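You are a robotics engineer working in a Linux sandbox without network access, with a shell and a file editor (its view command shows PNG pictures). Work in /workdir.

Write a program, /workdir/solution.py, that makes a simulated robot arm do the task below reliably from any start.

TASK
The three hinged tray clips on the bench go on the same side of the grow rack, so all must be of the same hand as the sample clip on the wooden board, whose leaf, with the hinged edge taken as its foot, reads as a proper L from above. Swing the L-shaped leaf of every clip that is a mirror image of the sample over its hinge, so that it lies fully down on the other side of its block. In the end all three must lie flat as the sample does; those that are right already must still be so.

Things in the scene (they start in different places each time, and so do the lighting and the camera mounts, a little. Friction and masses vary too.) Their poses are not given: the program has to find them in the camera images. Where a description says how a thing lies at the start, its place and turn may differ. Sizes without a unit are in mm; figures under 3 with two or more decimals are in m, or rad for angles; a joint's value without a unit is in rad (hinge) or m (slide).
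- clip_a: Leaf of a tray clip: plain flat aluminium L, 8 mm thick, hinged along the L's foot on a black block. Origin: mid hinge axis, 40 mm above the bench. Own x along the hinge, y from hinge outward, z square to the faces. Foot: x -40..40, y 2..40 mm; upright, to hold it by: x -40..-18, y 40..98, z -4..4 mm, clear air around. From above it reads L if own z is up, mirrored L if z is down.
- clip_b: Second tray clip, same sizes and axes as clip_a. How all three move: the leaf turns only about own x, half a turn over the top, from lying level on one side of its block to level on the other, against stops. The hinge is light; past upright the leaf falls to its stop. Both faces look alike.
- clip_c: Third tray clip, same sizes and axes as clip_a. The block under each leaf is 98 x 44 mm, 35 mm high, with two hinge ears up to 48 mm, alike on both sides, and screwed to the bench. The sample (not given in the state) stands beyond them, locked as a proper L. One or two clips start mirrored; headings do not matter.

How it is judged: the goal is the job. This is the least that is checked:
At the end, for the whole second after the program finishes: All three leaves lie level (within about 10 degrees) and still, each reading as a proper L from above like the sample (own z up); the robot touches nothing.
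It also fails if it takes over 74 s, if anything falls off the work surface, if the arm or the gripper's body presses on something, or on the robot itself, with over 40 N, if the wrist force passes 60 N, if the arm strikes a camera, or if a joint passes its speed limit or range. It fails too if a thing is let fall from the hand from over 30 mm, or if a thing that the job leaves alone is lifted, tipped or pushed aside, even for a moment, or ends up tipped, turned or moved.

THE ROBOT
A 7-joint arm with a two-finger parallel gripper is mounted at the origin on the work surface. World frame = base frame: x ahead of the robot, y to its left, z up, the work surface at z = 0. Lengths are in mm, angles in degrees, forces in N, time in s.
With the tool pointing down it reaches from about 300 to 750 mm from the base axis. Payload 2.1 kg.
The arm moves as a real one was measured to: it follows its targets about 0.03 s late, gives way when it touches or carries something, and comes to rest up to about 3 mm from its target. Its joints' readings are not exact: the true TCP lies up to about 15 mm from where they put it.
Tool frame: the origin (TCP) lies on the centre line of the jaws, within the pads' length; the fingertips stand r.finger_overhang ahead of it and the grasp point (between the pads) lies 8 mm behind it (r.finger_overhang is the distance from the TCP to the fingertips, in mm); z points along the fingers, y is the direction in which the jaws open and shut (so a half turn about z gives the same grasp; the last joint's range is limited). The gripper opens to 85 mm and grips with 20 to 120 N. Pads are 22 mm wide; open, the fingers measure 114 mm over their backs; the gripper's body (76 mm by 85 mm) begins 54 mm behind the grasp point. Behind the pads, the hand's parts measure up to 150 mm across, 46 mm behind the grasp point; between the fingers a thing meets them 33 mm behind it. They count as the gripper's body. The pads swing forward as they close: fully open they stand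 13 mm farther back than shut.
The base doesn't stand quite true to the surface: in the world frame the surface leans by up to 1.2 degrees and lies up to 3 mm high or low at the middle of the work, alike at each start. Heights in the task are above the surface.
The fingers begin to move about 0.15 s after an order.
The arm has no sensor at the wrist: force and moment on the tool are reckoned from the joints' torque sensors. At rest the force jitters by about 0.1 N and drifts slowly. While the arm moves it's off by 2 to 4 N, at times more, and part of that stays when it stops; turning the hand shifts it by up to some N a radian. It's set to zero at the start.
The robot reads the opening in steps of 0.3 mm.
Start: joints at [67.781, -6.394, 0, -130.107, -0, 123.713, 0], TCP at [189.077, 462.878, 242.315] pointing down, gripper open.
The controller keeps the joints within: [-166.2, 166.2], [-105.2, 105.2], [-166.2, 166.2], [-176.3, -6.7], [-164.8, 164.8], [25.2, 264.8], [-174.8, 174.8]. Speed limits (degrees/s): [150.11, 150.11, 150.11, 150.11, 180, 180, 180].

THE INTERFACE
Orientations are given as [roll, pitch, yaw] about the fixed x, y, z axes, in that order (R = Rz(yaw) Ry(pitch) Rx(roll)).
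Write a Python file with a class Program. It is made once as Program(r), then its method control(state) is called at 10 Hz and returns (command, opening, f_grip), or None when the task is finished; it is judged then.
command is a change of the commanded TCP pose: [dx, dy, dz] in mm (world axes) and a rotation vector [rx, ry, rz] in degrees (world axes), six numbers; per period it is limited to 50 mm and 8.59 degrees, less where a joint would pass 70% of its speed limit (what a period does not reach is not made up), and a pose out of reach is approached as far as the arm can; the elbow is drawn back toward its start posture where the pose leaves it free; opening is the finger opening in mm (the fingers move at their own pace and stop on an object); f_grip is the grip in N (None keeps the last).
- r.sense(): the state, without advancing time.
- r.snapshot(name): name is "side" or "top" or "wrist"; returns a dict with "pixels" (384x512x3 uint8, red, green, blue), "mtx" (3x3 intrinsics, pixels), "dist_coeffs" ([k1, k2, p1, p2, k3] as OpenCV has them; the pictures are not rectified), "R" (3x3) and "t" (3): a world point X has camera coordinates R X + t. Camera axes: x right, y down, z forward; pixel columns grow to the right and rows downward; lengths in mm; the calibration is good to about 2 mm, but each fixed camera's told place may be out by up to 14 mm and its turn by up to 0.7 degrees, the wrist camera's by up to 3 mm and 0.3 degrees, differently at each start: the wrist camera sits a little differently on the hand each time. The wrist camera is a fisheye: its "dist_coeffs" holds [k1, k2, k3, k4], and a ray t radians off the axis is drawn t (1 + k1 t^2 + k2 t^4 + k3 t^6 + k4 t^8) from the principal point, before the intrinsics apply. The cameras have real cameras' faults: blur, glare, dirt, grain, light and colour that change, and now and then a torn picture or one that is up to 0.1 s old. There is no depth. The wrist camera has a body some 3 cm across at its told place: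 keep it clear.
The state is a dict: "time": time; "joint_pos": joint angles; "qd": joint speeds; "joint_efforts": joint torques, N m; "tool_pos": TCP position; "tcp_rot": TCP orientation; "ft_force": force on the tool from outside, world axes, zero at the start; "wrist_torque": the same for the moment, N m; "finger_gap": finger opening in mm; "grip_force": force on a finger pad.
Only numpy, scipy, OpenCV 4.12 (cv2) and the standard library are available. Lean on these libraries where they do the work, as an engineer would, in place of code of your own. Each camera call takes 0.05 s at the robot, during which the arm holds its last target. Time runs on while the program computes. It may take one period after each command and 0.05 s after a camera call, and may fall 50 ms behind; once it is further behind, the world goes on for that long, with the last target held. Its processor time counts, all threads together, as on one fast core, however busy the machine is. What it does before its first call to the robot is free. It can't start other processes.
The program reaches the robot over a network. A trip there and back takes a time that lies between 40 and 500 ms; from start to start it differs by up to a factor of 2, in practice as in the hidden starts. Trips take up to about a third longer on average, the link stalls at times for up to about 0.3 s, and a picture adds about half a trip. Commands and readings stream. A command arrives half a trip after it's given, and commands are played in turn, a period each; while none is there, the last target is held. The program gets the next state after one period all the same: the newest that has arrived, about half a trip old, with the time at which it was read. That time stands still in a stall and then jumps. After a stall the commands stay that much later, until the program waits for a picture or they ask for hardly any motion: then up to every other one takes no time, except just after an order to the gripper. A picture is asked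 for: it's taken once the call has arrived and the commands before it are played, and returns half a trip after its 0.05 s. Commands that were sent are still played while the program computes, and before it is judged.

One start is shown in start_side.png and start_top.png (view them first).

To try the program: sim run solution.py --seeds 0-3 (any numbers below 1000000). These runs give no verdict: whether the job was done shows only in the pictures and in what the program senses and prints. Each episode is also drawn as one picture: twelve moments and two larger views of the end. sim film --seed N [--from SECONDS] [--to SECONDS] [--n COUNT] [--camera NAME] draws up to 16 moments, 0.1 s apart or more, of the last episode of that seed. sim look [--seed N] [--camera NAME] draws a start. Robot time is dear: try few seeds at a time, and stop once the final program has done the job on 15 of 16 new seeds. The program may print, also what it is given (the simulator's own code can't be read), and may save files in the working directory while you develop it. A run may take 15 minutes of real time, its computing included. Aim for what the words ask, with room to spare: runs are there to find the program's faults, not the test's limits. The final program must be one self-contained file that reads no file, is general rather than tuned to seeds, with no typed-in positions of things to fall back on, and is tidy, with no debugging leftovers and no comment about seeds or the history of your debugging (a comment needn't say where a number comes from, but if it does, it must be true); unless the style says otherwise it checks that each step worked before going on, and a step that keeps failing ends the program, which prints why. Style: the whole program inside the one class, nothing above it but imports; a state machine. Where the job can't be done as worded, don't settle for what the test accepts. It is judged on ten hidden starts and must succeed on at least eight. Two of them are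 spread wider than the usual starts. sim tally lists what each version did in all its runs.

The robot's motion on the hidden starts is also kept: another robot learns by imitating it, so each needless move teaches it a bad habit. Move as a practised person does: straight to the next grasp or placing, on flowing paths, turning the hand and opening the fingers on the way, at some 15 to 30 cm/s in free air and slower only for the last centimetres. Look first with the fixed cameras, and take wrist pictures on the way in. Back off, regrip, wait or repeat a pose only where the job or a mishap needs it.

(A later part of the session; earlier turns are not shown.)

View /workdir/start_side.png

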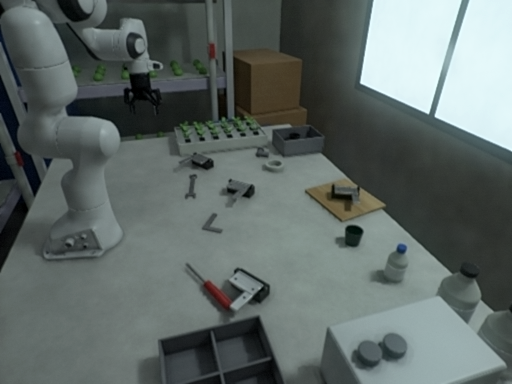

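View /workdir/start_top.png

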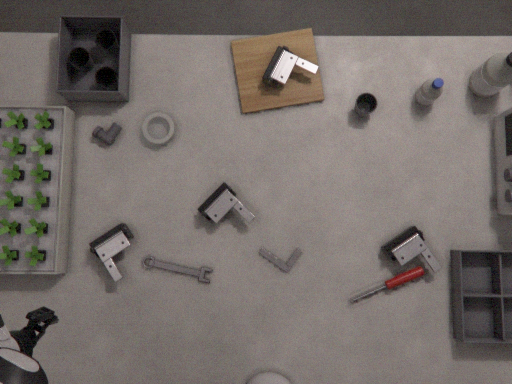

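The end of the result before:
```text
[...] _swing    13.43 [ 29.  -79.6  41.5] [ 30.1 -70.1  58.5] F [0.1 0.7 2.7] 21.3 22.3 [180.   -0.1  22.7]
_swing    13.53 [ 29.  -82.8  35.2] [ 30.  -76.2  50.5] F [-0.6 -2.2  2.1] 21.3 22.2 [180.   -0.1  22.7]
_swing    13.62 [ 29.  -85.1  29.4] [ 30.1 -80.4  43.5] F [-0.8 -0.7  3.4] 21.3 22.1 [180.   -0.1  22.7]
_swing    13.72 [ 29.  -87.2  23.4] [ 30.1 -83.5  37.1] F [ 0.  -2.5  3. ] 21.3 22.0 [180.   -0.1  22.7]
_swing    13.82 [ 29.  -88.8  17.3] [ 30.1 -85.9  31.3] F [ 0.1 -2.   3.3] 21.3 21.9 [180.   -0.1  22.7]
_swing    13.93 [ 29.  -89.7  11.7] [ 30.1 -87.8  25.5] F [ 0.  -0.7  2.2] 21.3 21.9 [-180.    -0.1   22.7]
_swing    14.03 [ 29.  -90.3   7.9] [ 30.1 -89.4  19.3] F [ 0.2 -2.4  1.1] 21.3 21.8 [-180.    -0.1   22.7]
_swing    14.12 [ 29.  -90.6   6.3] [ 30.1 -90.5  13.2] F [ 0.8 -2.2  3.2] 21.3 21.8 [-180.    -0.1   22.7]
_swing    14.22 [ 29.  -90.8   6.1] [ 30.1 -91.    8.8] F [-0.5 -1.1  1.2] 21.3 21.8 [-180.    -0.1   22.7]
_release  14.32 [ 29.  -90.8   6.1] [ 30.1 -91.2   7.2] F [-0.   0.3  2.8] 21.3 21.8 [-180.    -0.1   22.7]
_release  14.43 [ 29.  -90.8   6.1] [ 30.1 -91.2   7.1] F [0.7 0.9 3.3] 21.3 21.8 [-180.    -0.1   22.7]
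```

```bash
cd /workdir; sim tally | tail -2; sim run solution.py --seeds 2000-2007 | grep -v -e drawn -e printed; sim tally | tail -1
```

```text
version 10, dev/rec.py: 2 runs, on seeds 135,1009; peak wrist force 17 N, highest fall 0 mm, largest shift of a thing to be left alone 0 mm
The program as it stands hasn't run.
seed 2000: ran (10.54 s, 0.47 s of it while the program computed)
  peaks (forces smoothed over 0.04 s; joint_speed as a share of its limit): {'wrist_N': 12.19, 'joint_speed': 0.38}
    Done: all leaves lie as a proper L; 3 of 3 are in sight at the end
seed 2001: ran (9.96 s, 0.42 s of it while the program computed)
  peaks (forces smoothed over 0.04 s; joint_speed as a share of its limit): {'wrist_N': 13.77, 'joint_speed': 0.38}
    Done: all leaves lie as a proper L; 3 of 3 are in sight at the end
seed 2002: ran (9.83 s, 0.48 s of it while the program computed)
  peaks (forces smoothed over 0.04 s; joint_speed as a share of its limit): {'wrist_N': 8.82, 'joint_speed': 0.24}
    Done: all leaves lie as a proper L; 3 of 3 are in sight at the end
seed 2003: ran (10.25 s, 0.46 s of it while the program computed)
  peaks (forces smoothed over 0.04 s; joint_speed as a share of its limit): {'wrist_N': 14.66, 'joint_speed': 0.27}
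    Done: all leaves lie as a proper L; 3 of 3 are in sight at the end
seed 2004: ran (17.12 s, 0.27 s of it while the program computed)
  peaks (forces smoothed over 0.04 s; joint_speed as a share of its limit): {'wrist_N': 10.84, 'joint_speed': 0.44}
    Done: all leaves lie as a proper L; 3 of 3 are in sight at the end
seed 2005: ran (15.96 s, 0.27 s of it while the program computed)
  peaks (forces smoothed over 0.04 s; joint_speed as a share of its limit): {'wrist_N': 12.67, 'joint_speed': 0.3}
    Done: all leaves lie as a proper L; 3 of 3 are in sight at the end
seed 2006: ran (9.55 s, 0.29 s of it while the program computed)
  peaks (forces smoothed over 0.04 s; joint_speed as a share of its limit): {'wrist_N': 10.29, 'joint_speed': 0.2}
    Done: all leaves lie as a proper L; 3 of 3 are in sight at the end
seed 2007: ran (16.66 s, 0.21 s of it while the program computed)
  peaks (forces smoothed over 0.04 s; joint_speed as a share of its limit): {'wrist_N': 27.09, 'joint_speed': 0.53}
    Looking again: something is in the way of the swing
    Done: all leaves lie as a proper L; 3 of 3 are in sight at the end
8 run
version 11, solution.py as it stands: 8 runs, on seeds 2000-2007; peak wrist force 27 N, highest fall 0 mm, largest shift of a thing to be left alone 0 mm
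```

```bash
cd /workdir; sim run solution.py --seeds 2008-2015 | grep -v -e drawn -e printed; sim tally | tail -1; python3 - <<'E'
import cv2,glob,numpy as np
t=[]
for s in range(2000,2016):
    im=cv2.imread(glob.glob(f'pics/film_*_{s}.png')[0])[675:].copy(); cv2.putText(im,str(s),(10,440),0,1,(0,255,255),2); t.append(cv2.resize(im,None,fx=.8,fy=.8,interpolation=cv2.INTER_AREA))
for n,k in (('m',0),('m2',8)): cv2.imwrite(n+'.png',np.vstack([np.hstack(t[k+i:k+i+2]) for i in range(0,8,2)]))
E
cp pics/film_*_2007.png m3.png
```

View /workdir/m.png

View /workdir/m2.png

View /workdir/m3.png

```text
seed 2008: ran (17.75 s, 0.38 s of it while the program computed)
  peaks (forces smoothed over 0.04 s; joint_speed as a share of its limit): {'wrist_N': 17.06, 'joint_speed': 0.45}
    Looking again: something is in the way of the swing
    Stopped: a leaf rests on something and cannot lie fully down
seed 2009: ran (17.25 s, 0.3 s of it while the program computed)
  peaks (forces smoothed over 0.04 s; joint_speed as a share of its limit): {'wrist_N': 6.87, 'joint_speed': 0.27}
    Done: all leaves lie as a proper L; 3 of 3 are in sight at the end
seed 2010: ran (9.75 s, 0.33 s of it while the program computed)
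  peaks (forces smoothed over 0.04 s; joint_speed as a share of its limit): {'wrist_N': 7.67, 'joint_speed': 0.27}
    Done: all leaves lie as a proper L; 3 of 3 are in sight at the end
seed 2011: ran (11.94 s, 0.43 s of it while the program computed)
  peaks (forces smoothed over 0.04 s; joint_speed as a share of its limit): {'wrist_N': 9.07, 'joint_speed': 0.21}
    Done: all leaves lie as a proper L; 3 of 3 are in sight at the end
seed 2012: ran (17.76 s, 0.06 s of it while the program computed)
  peaks (forces smoothed over 0.04 s; joint_speed as a share of its limit): {'wrist_N': 8.9, 'joint_speed': 0.34}
    Done: all leaves lie as a proper L; 3 of 3 are in sight at the end
seed 2013: ran (16.92 s, 0.05 s of it while the program computed)
  peaks (forces smoothed over 0.04 s; joint_speed as a share of its limit): {'wrist_N': 9.61, 'joint_speed': 0.33}
    Done: all leaves lie as a proper L; 3 of 3 are in sight at the end
seed 2014: ran (11.92 s, 0.38 s of it while the program computed)
  peaks (forces smoothed over 0.04 s; joint_speed as a share of its limit): {'wrist_N': 10.19, 'joint_speed': 0.35}
    Done: all leaves lie as a proper L; 3 of 3 are in sight at the end
seed 2015: ran (16.41 s, 0.42 s of it while the program computed)
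  peaks (forces smoothed over 0.04 s; joint_speed as a share of its limit): {'wrist_N': 10.31, 'joint_speed': 0.29}
    Done: all leaves lie as a proper L; 3 of 3 are in sight at the end
8 run
version 11, solution.py as it stands: 16 runs, on seeds 2000-2015; peak wrist force 27 N, highest fall 0 mm, largest shift of a thing to be left alone 0 mm
```

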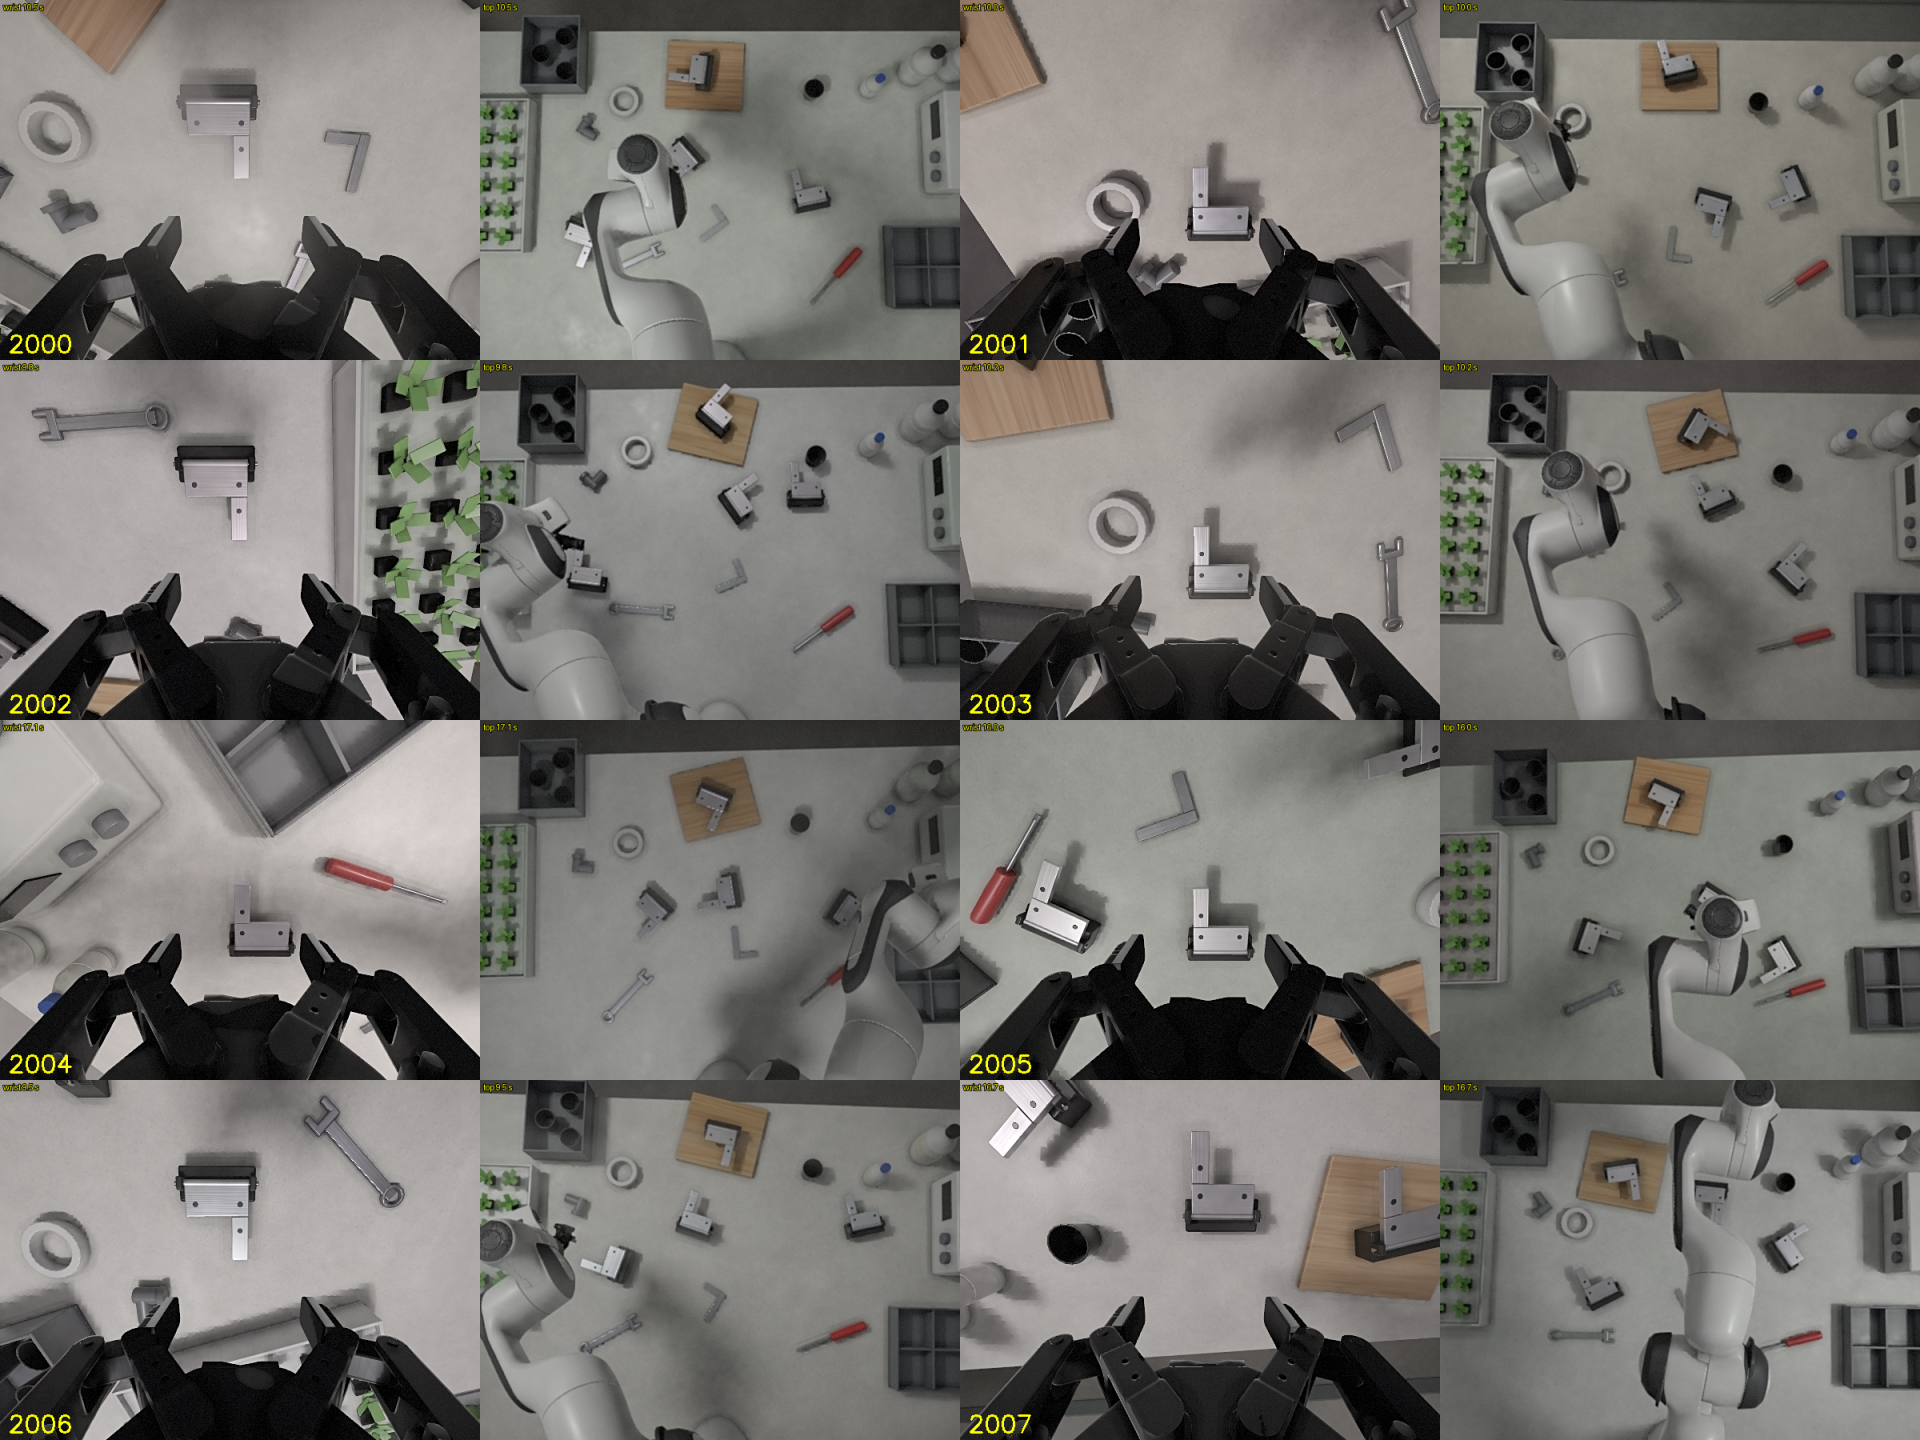

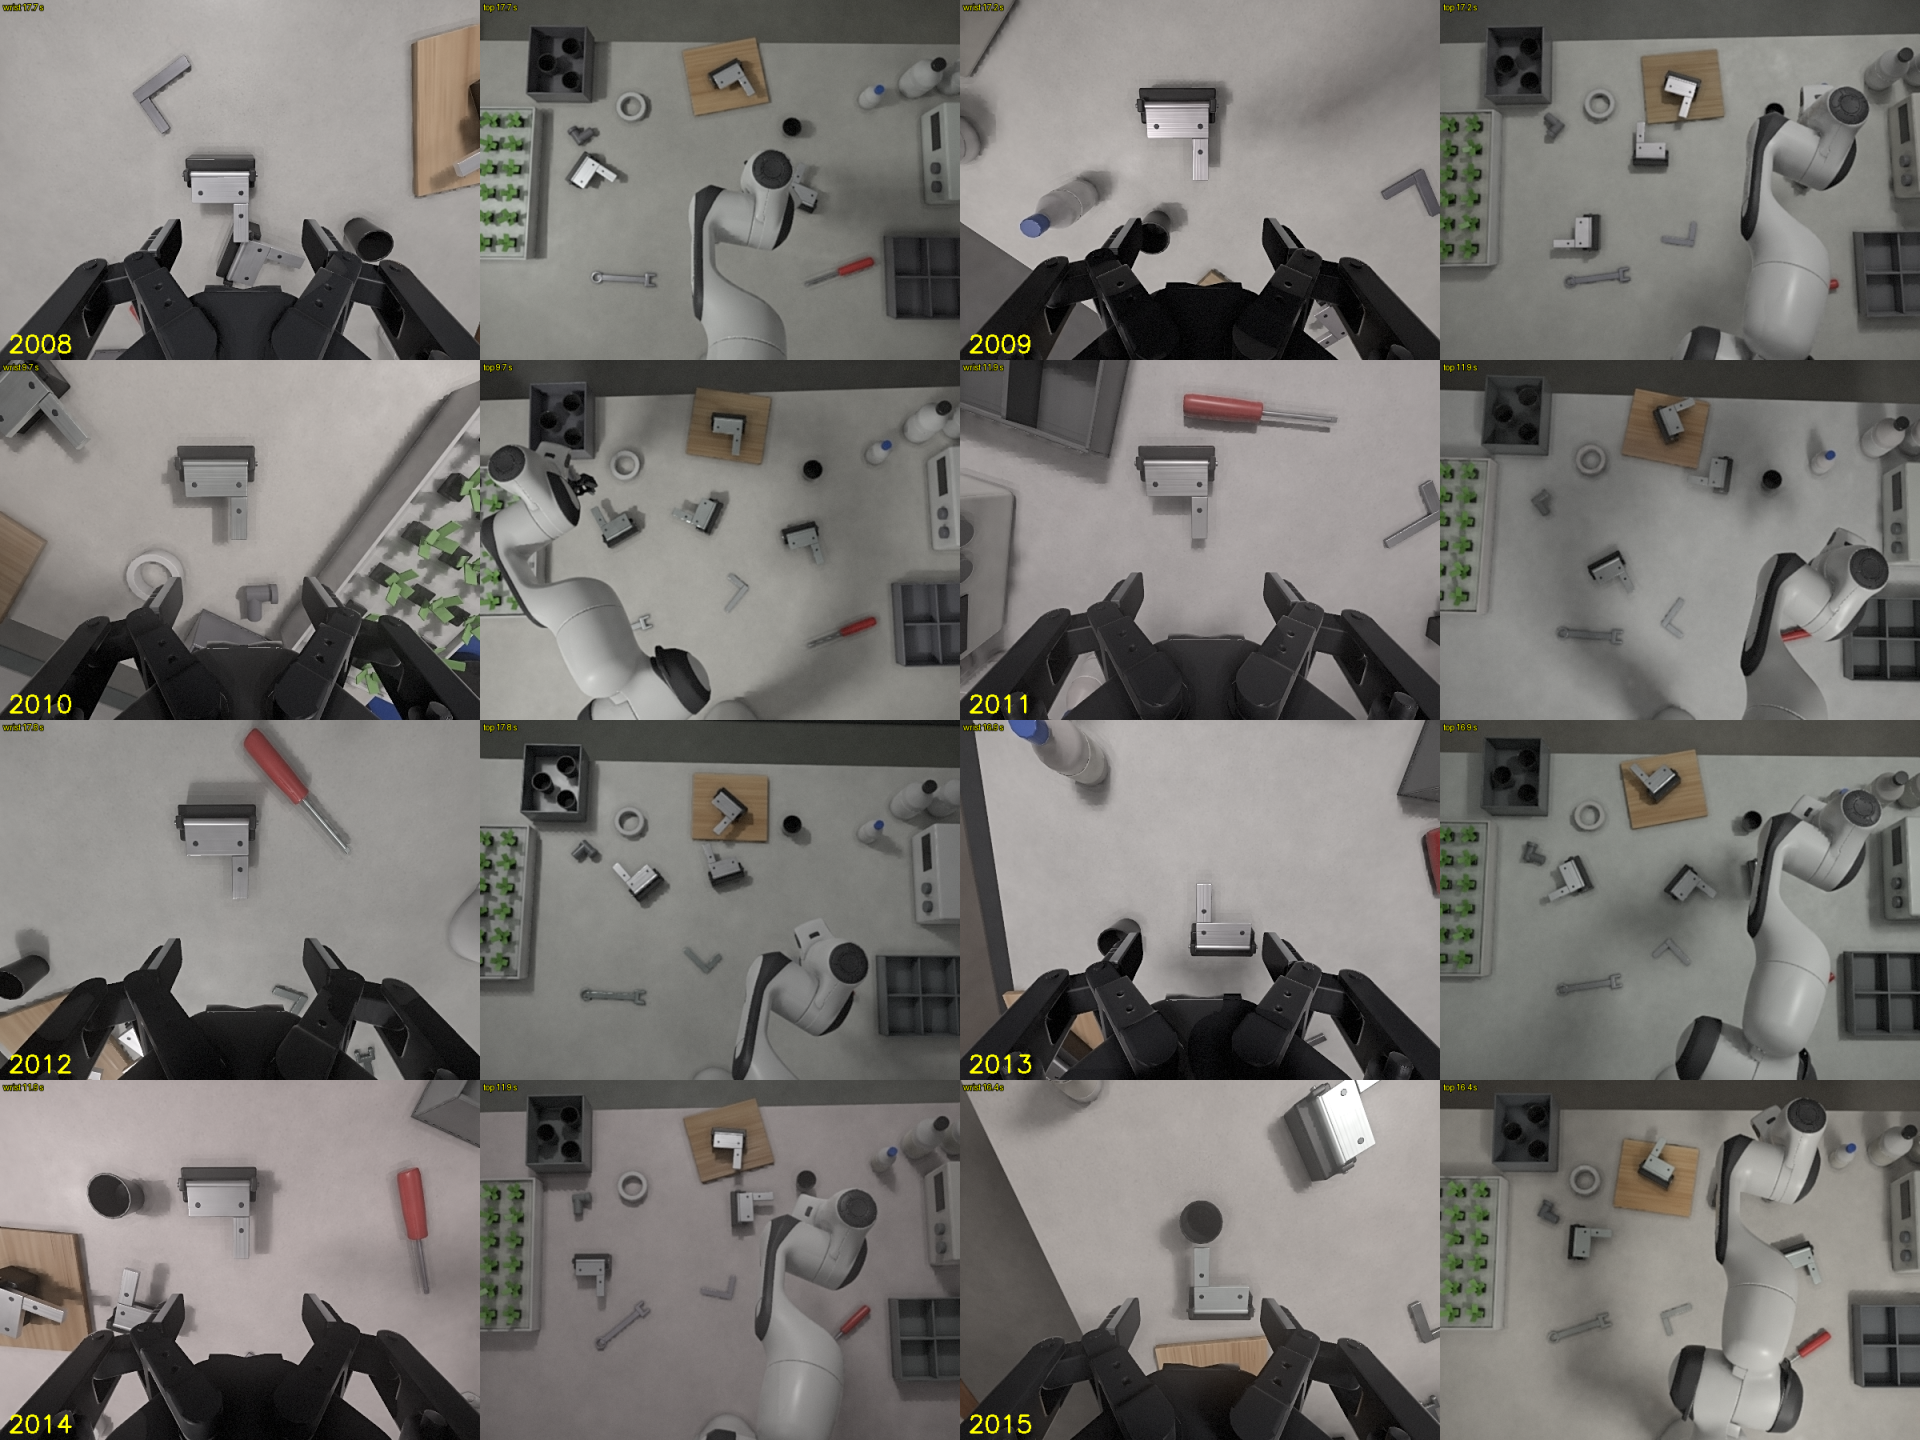

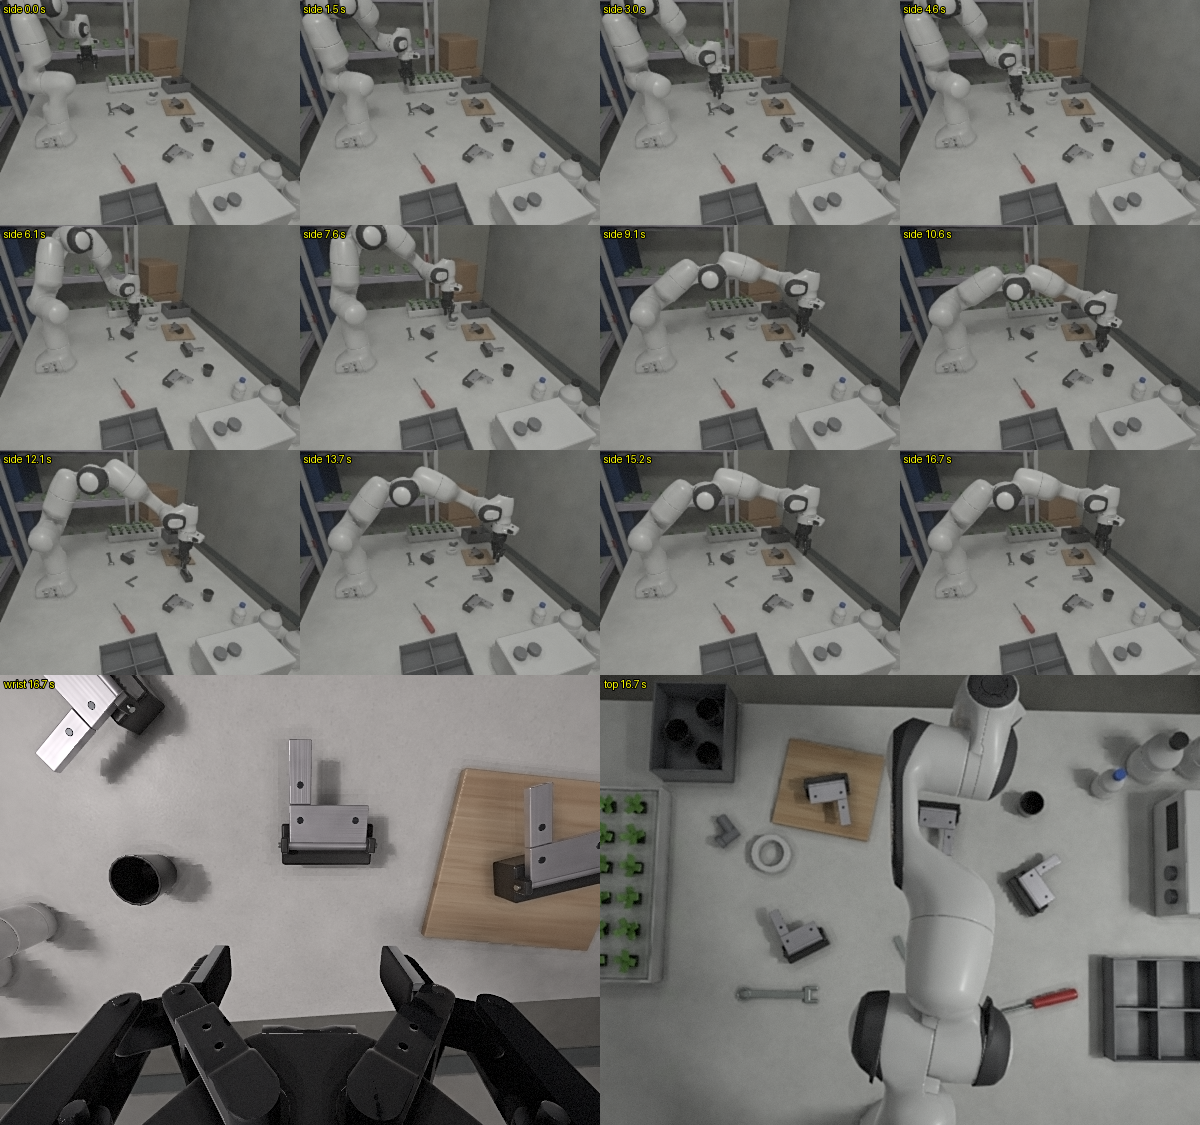

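```bash
cd /workdir; sim film --seed 2007 --from 11.4 --to 12.9 --n 16 --camera wrist | tee o.txt; cp $(awk '{print $2}' o.txt) m.png; sim tally | tail -1; grep -n "#" solution.py | head -40
```

View /workdir/m.png

```text
picture: /workdir/pics/part_65_2007.png
version 11, solution.py as it stands: 16 runs, on seeds 2000-2015; peak wrist force 27 N, highest fall 0 mm, largest shift of a thing to be left alone 0 mm
23:    FINGER_TICKS = 25       # periods that the fingers may take to open or close
25:    # The clip. Points are (u, v) on a proper leaf; a mirrored leaf has u negated.
31:    HOLES = np.array([[-29.0, 25.0], [27.0, 25.0], [-29.0, 58.0]])   # as measured in wrist pictures
33:    LEVEL_TOLERANCE = 4.0   # rise of the holes that counts as a propped leaf
35:    # Limits on the scores of _fit.
40:    # The hand and its motion.
41:    # A grasp is (distance from the hinge, finger opening); they are listed by preference.
45:    PAD_DEPTH = 8.0         # fingertips below the middle of the leaf: shallow, as tools may lie under it
46:    SET_DOWN_GAP = 3.0      # the swing ends this far above level, so as not to press on the stop
58:    GIVE = 0.1              # mm per N and period, along the leaf
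66:        self.ticks = 0          # periods spent in the present state
68:        self.target = None      # commanded x, y, z, yaw
69:        self.path = []          # targets still to be sent
92:    # ---- States. Each returns the state to be in next; None ends the program. ----
105:        # At least one clip is mirrored: if none seems to be, each gets a closer look.
119:        if self.ticks == 0:     # a picture can be a period old, so let the hand come to rest
135:        if np.linalg.norm(rest["tool_pos"] - self.target[:3]) > 8:      # the controller cut a command short
145:        if len(self.path) <= 2:     # the fingers start late
190:        if self.now["tool_pos"][2] > self.CLEAR_Z:      # spread the fingers out of the wrist camera's view
220:    # ---- Transitions ----
231:        # The camera rides on the tool's -x side, and the fingers hide what lies far to +x.
232:        # Each new try looks from another place, in case of glare.
268:    # ---- Touch ----
286:    # ---- Motion ----
346:    # ---- Vision ----
406:        # A leaf above or below the plane of the view looks scaled about the point under the camera.
```

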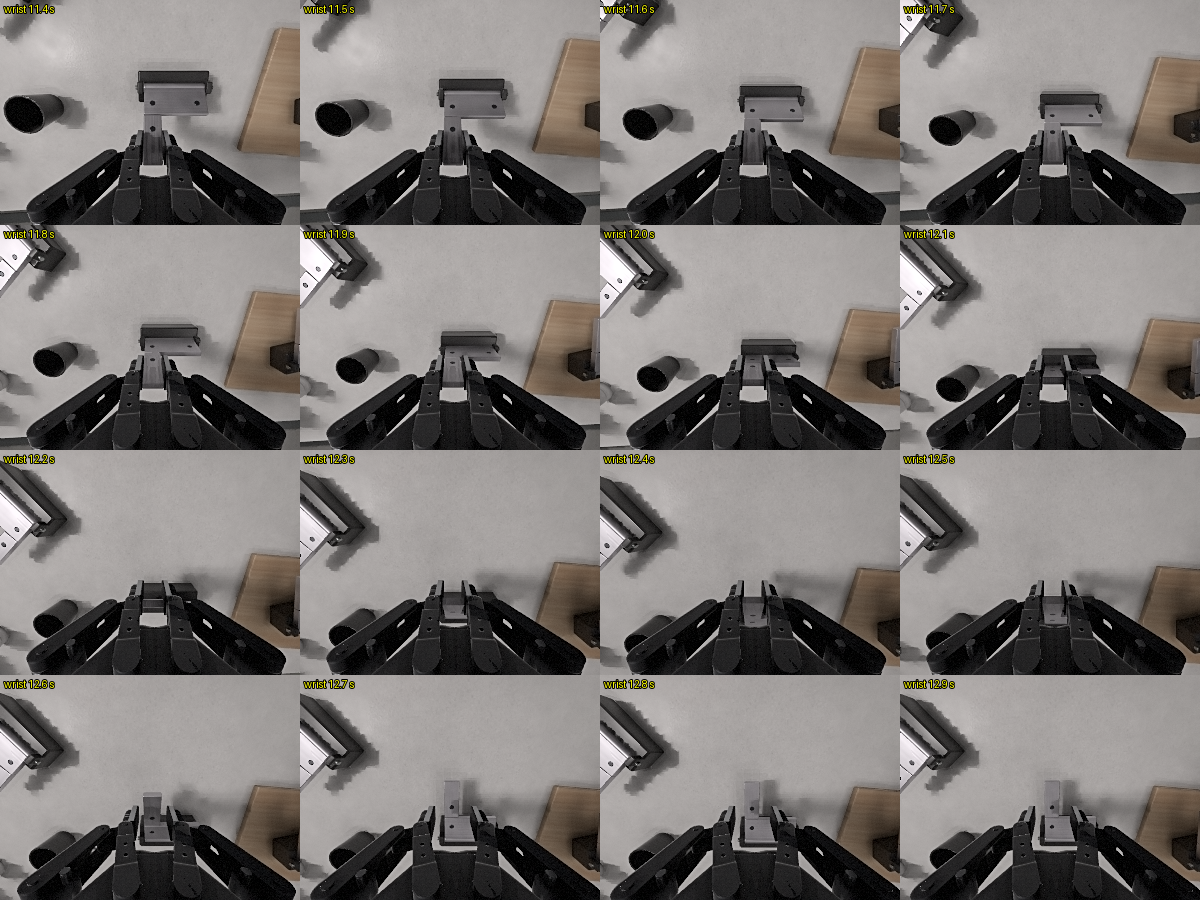

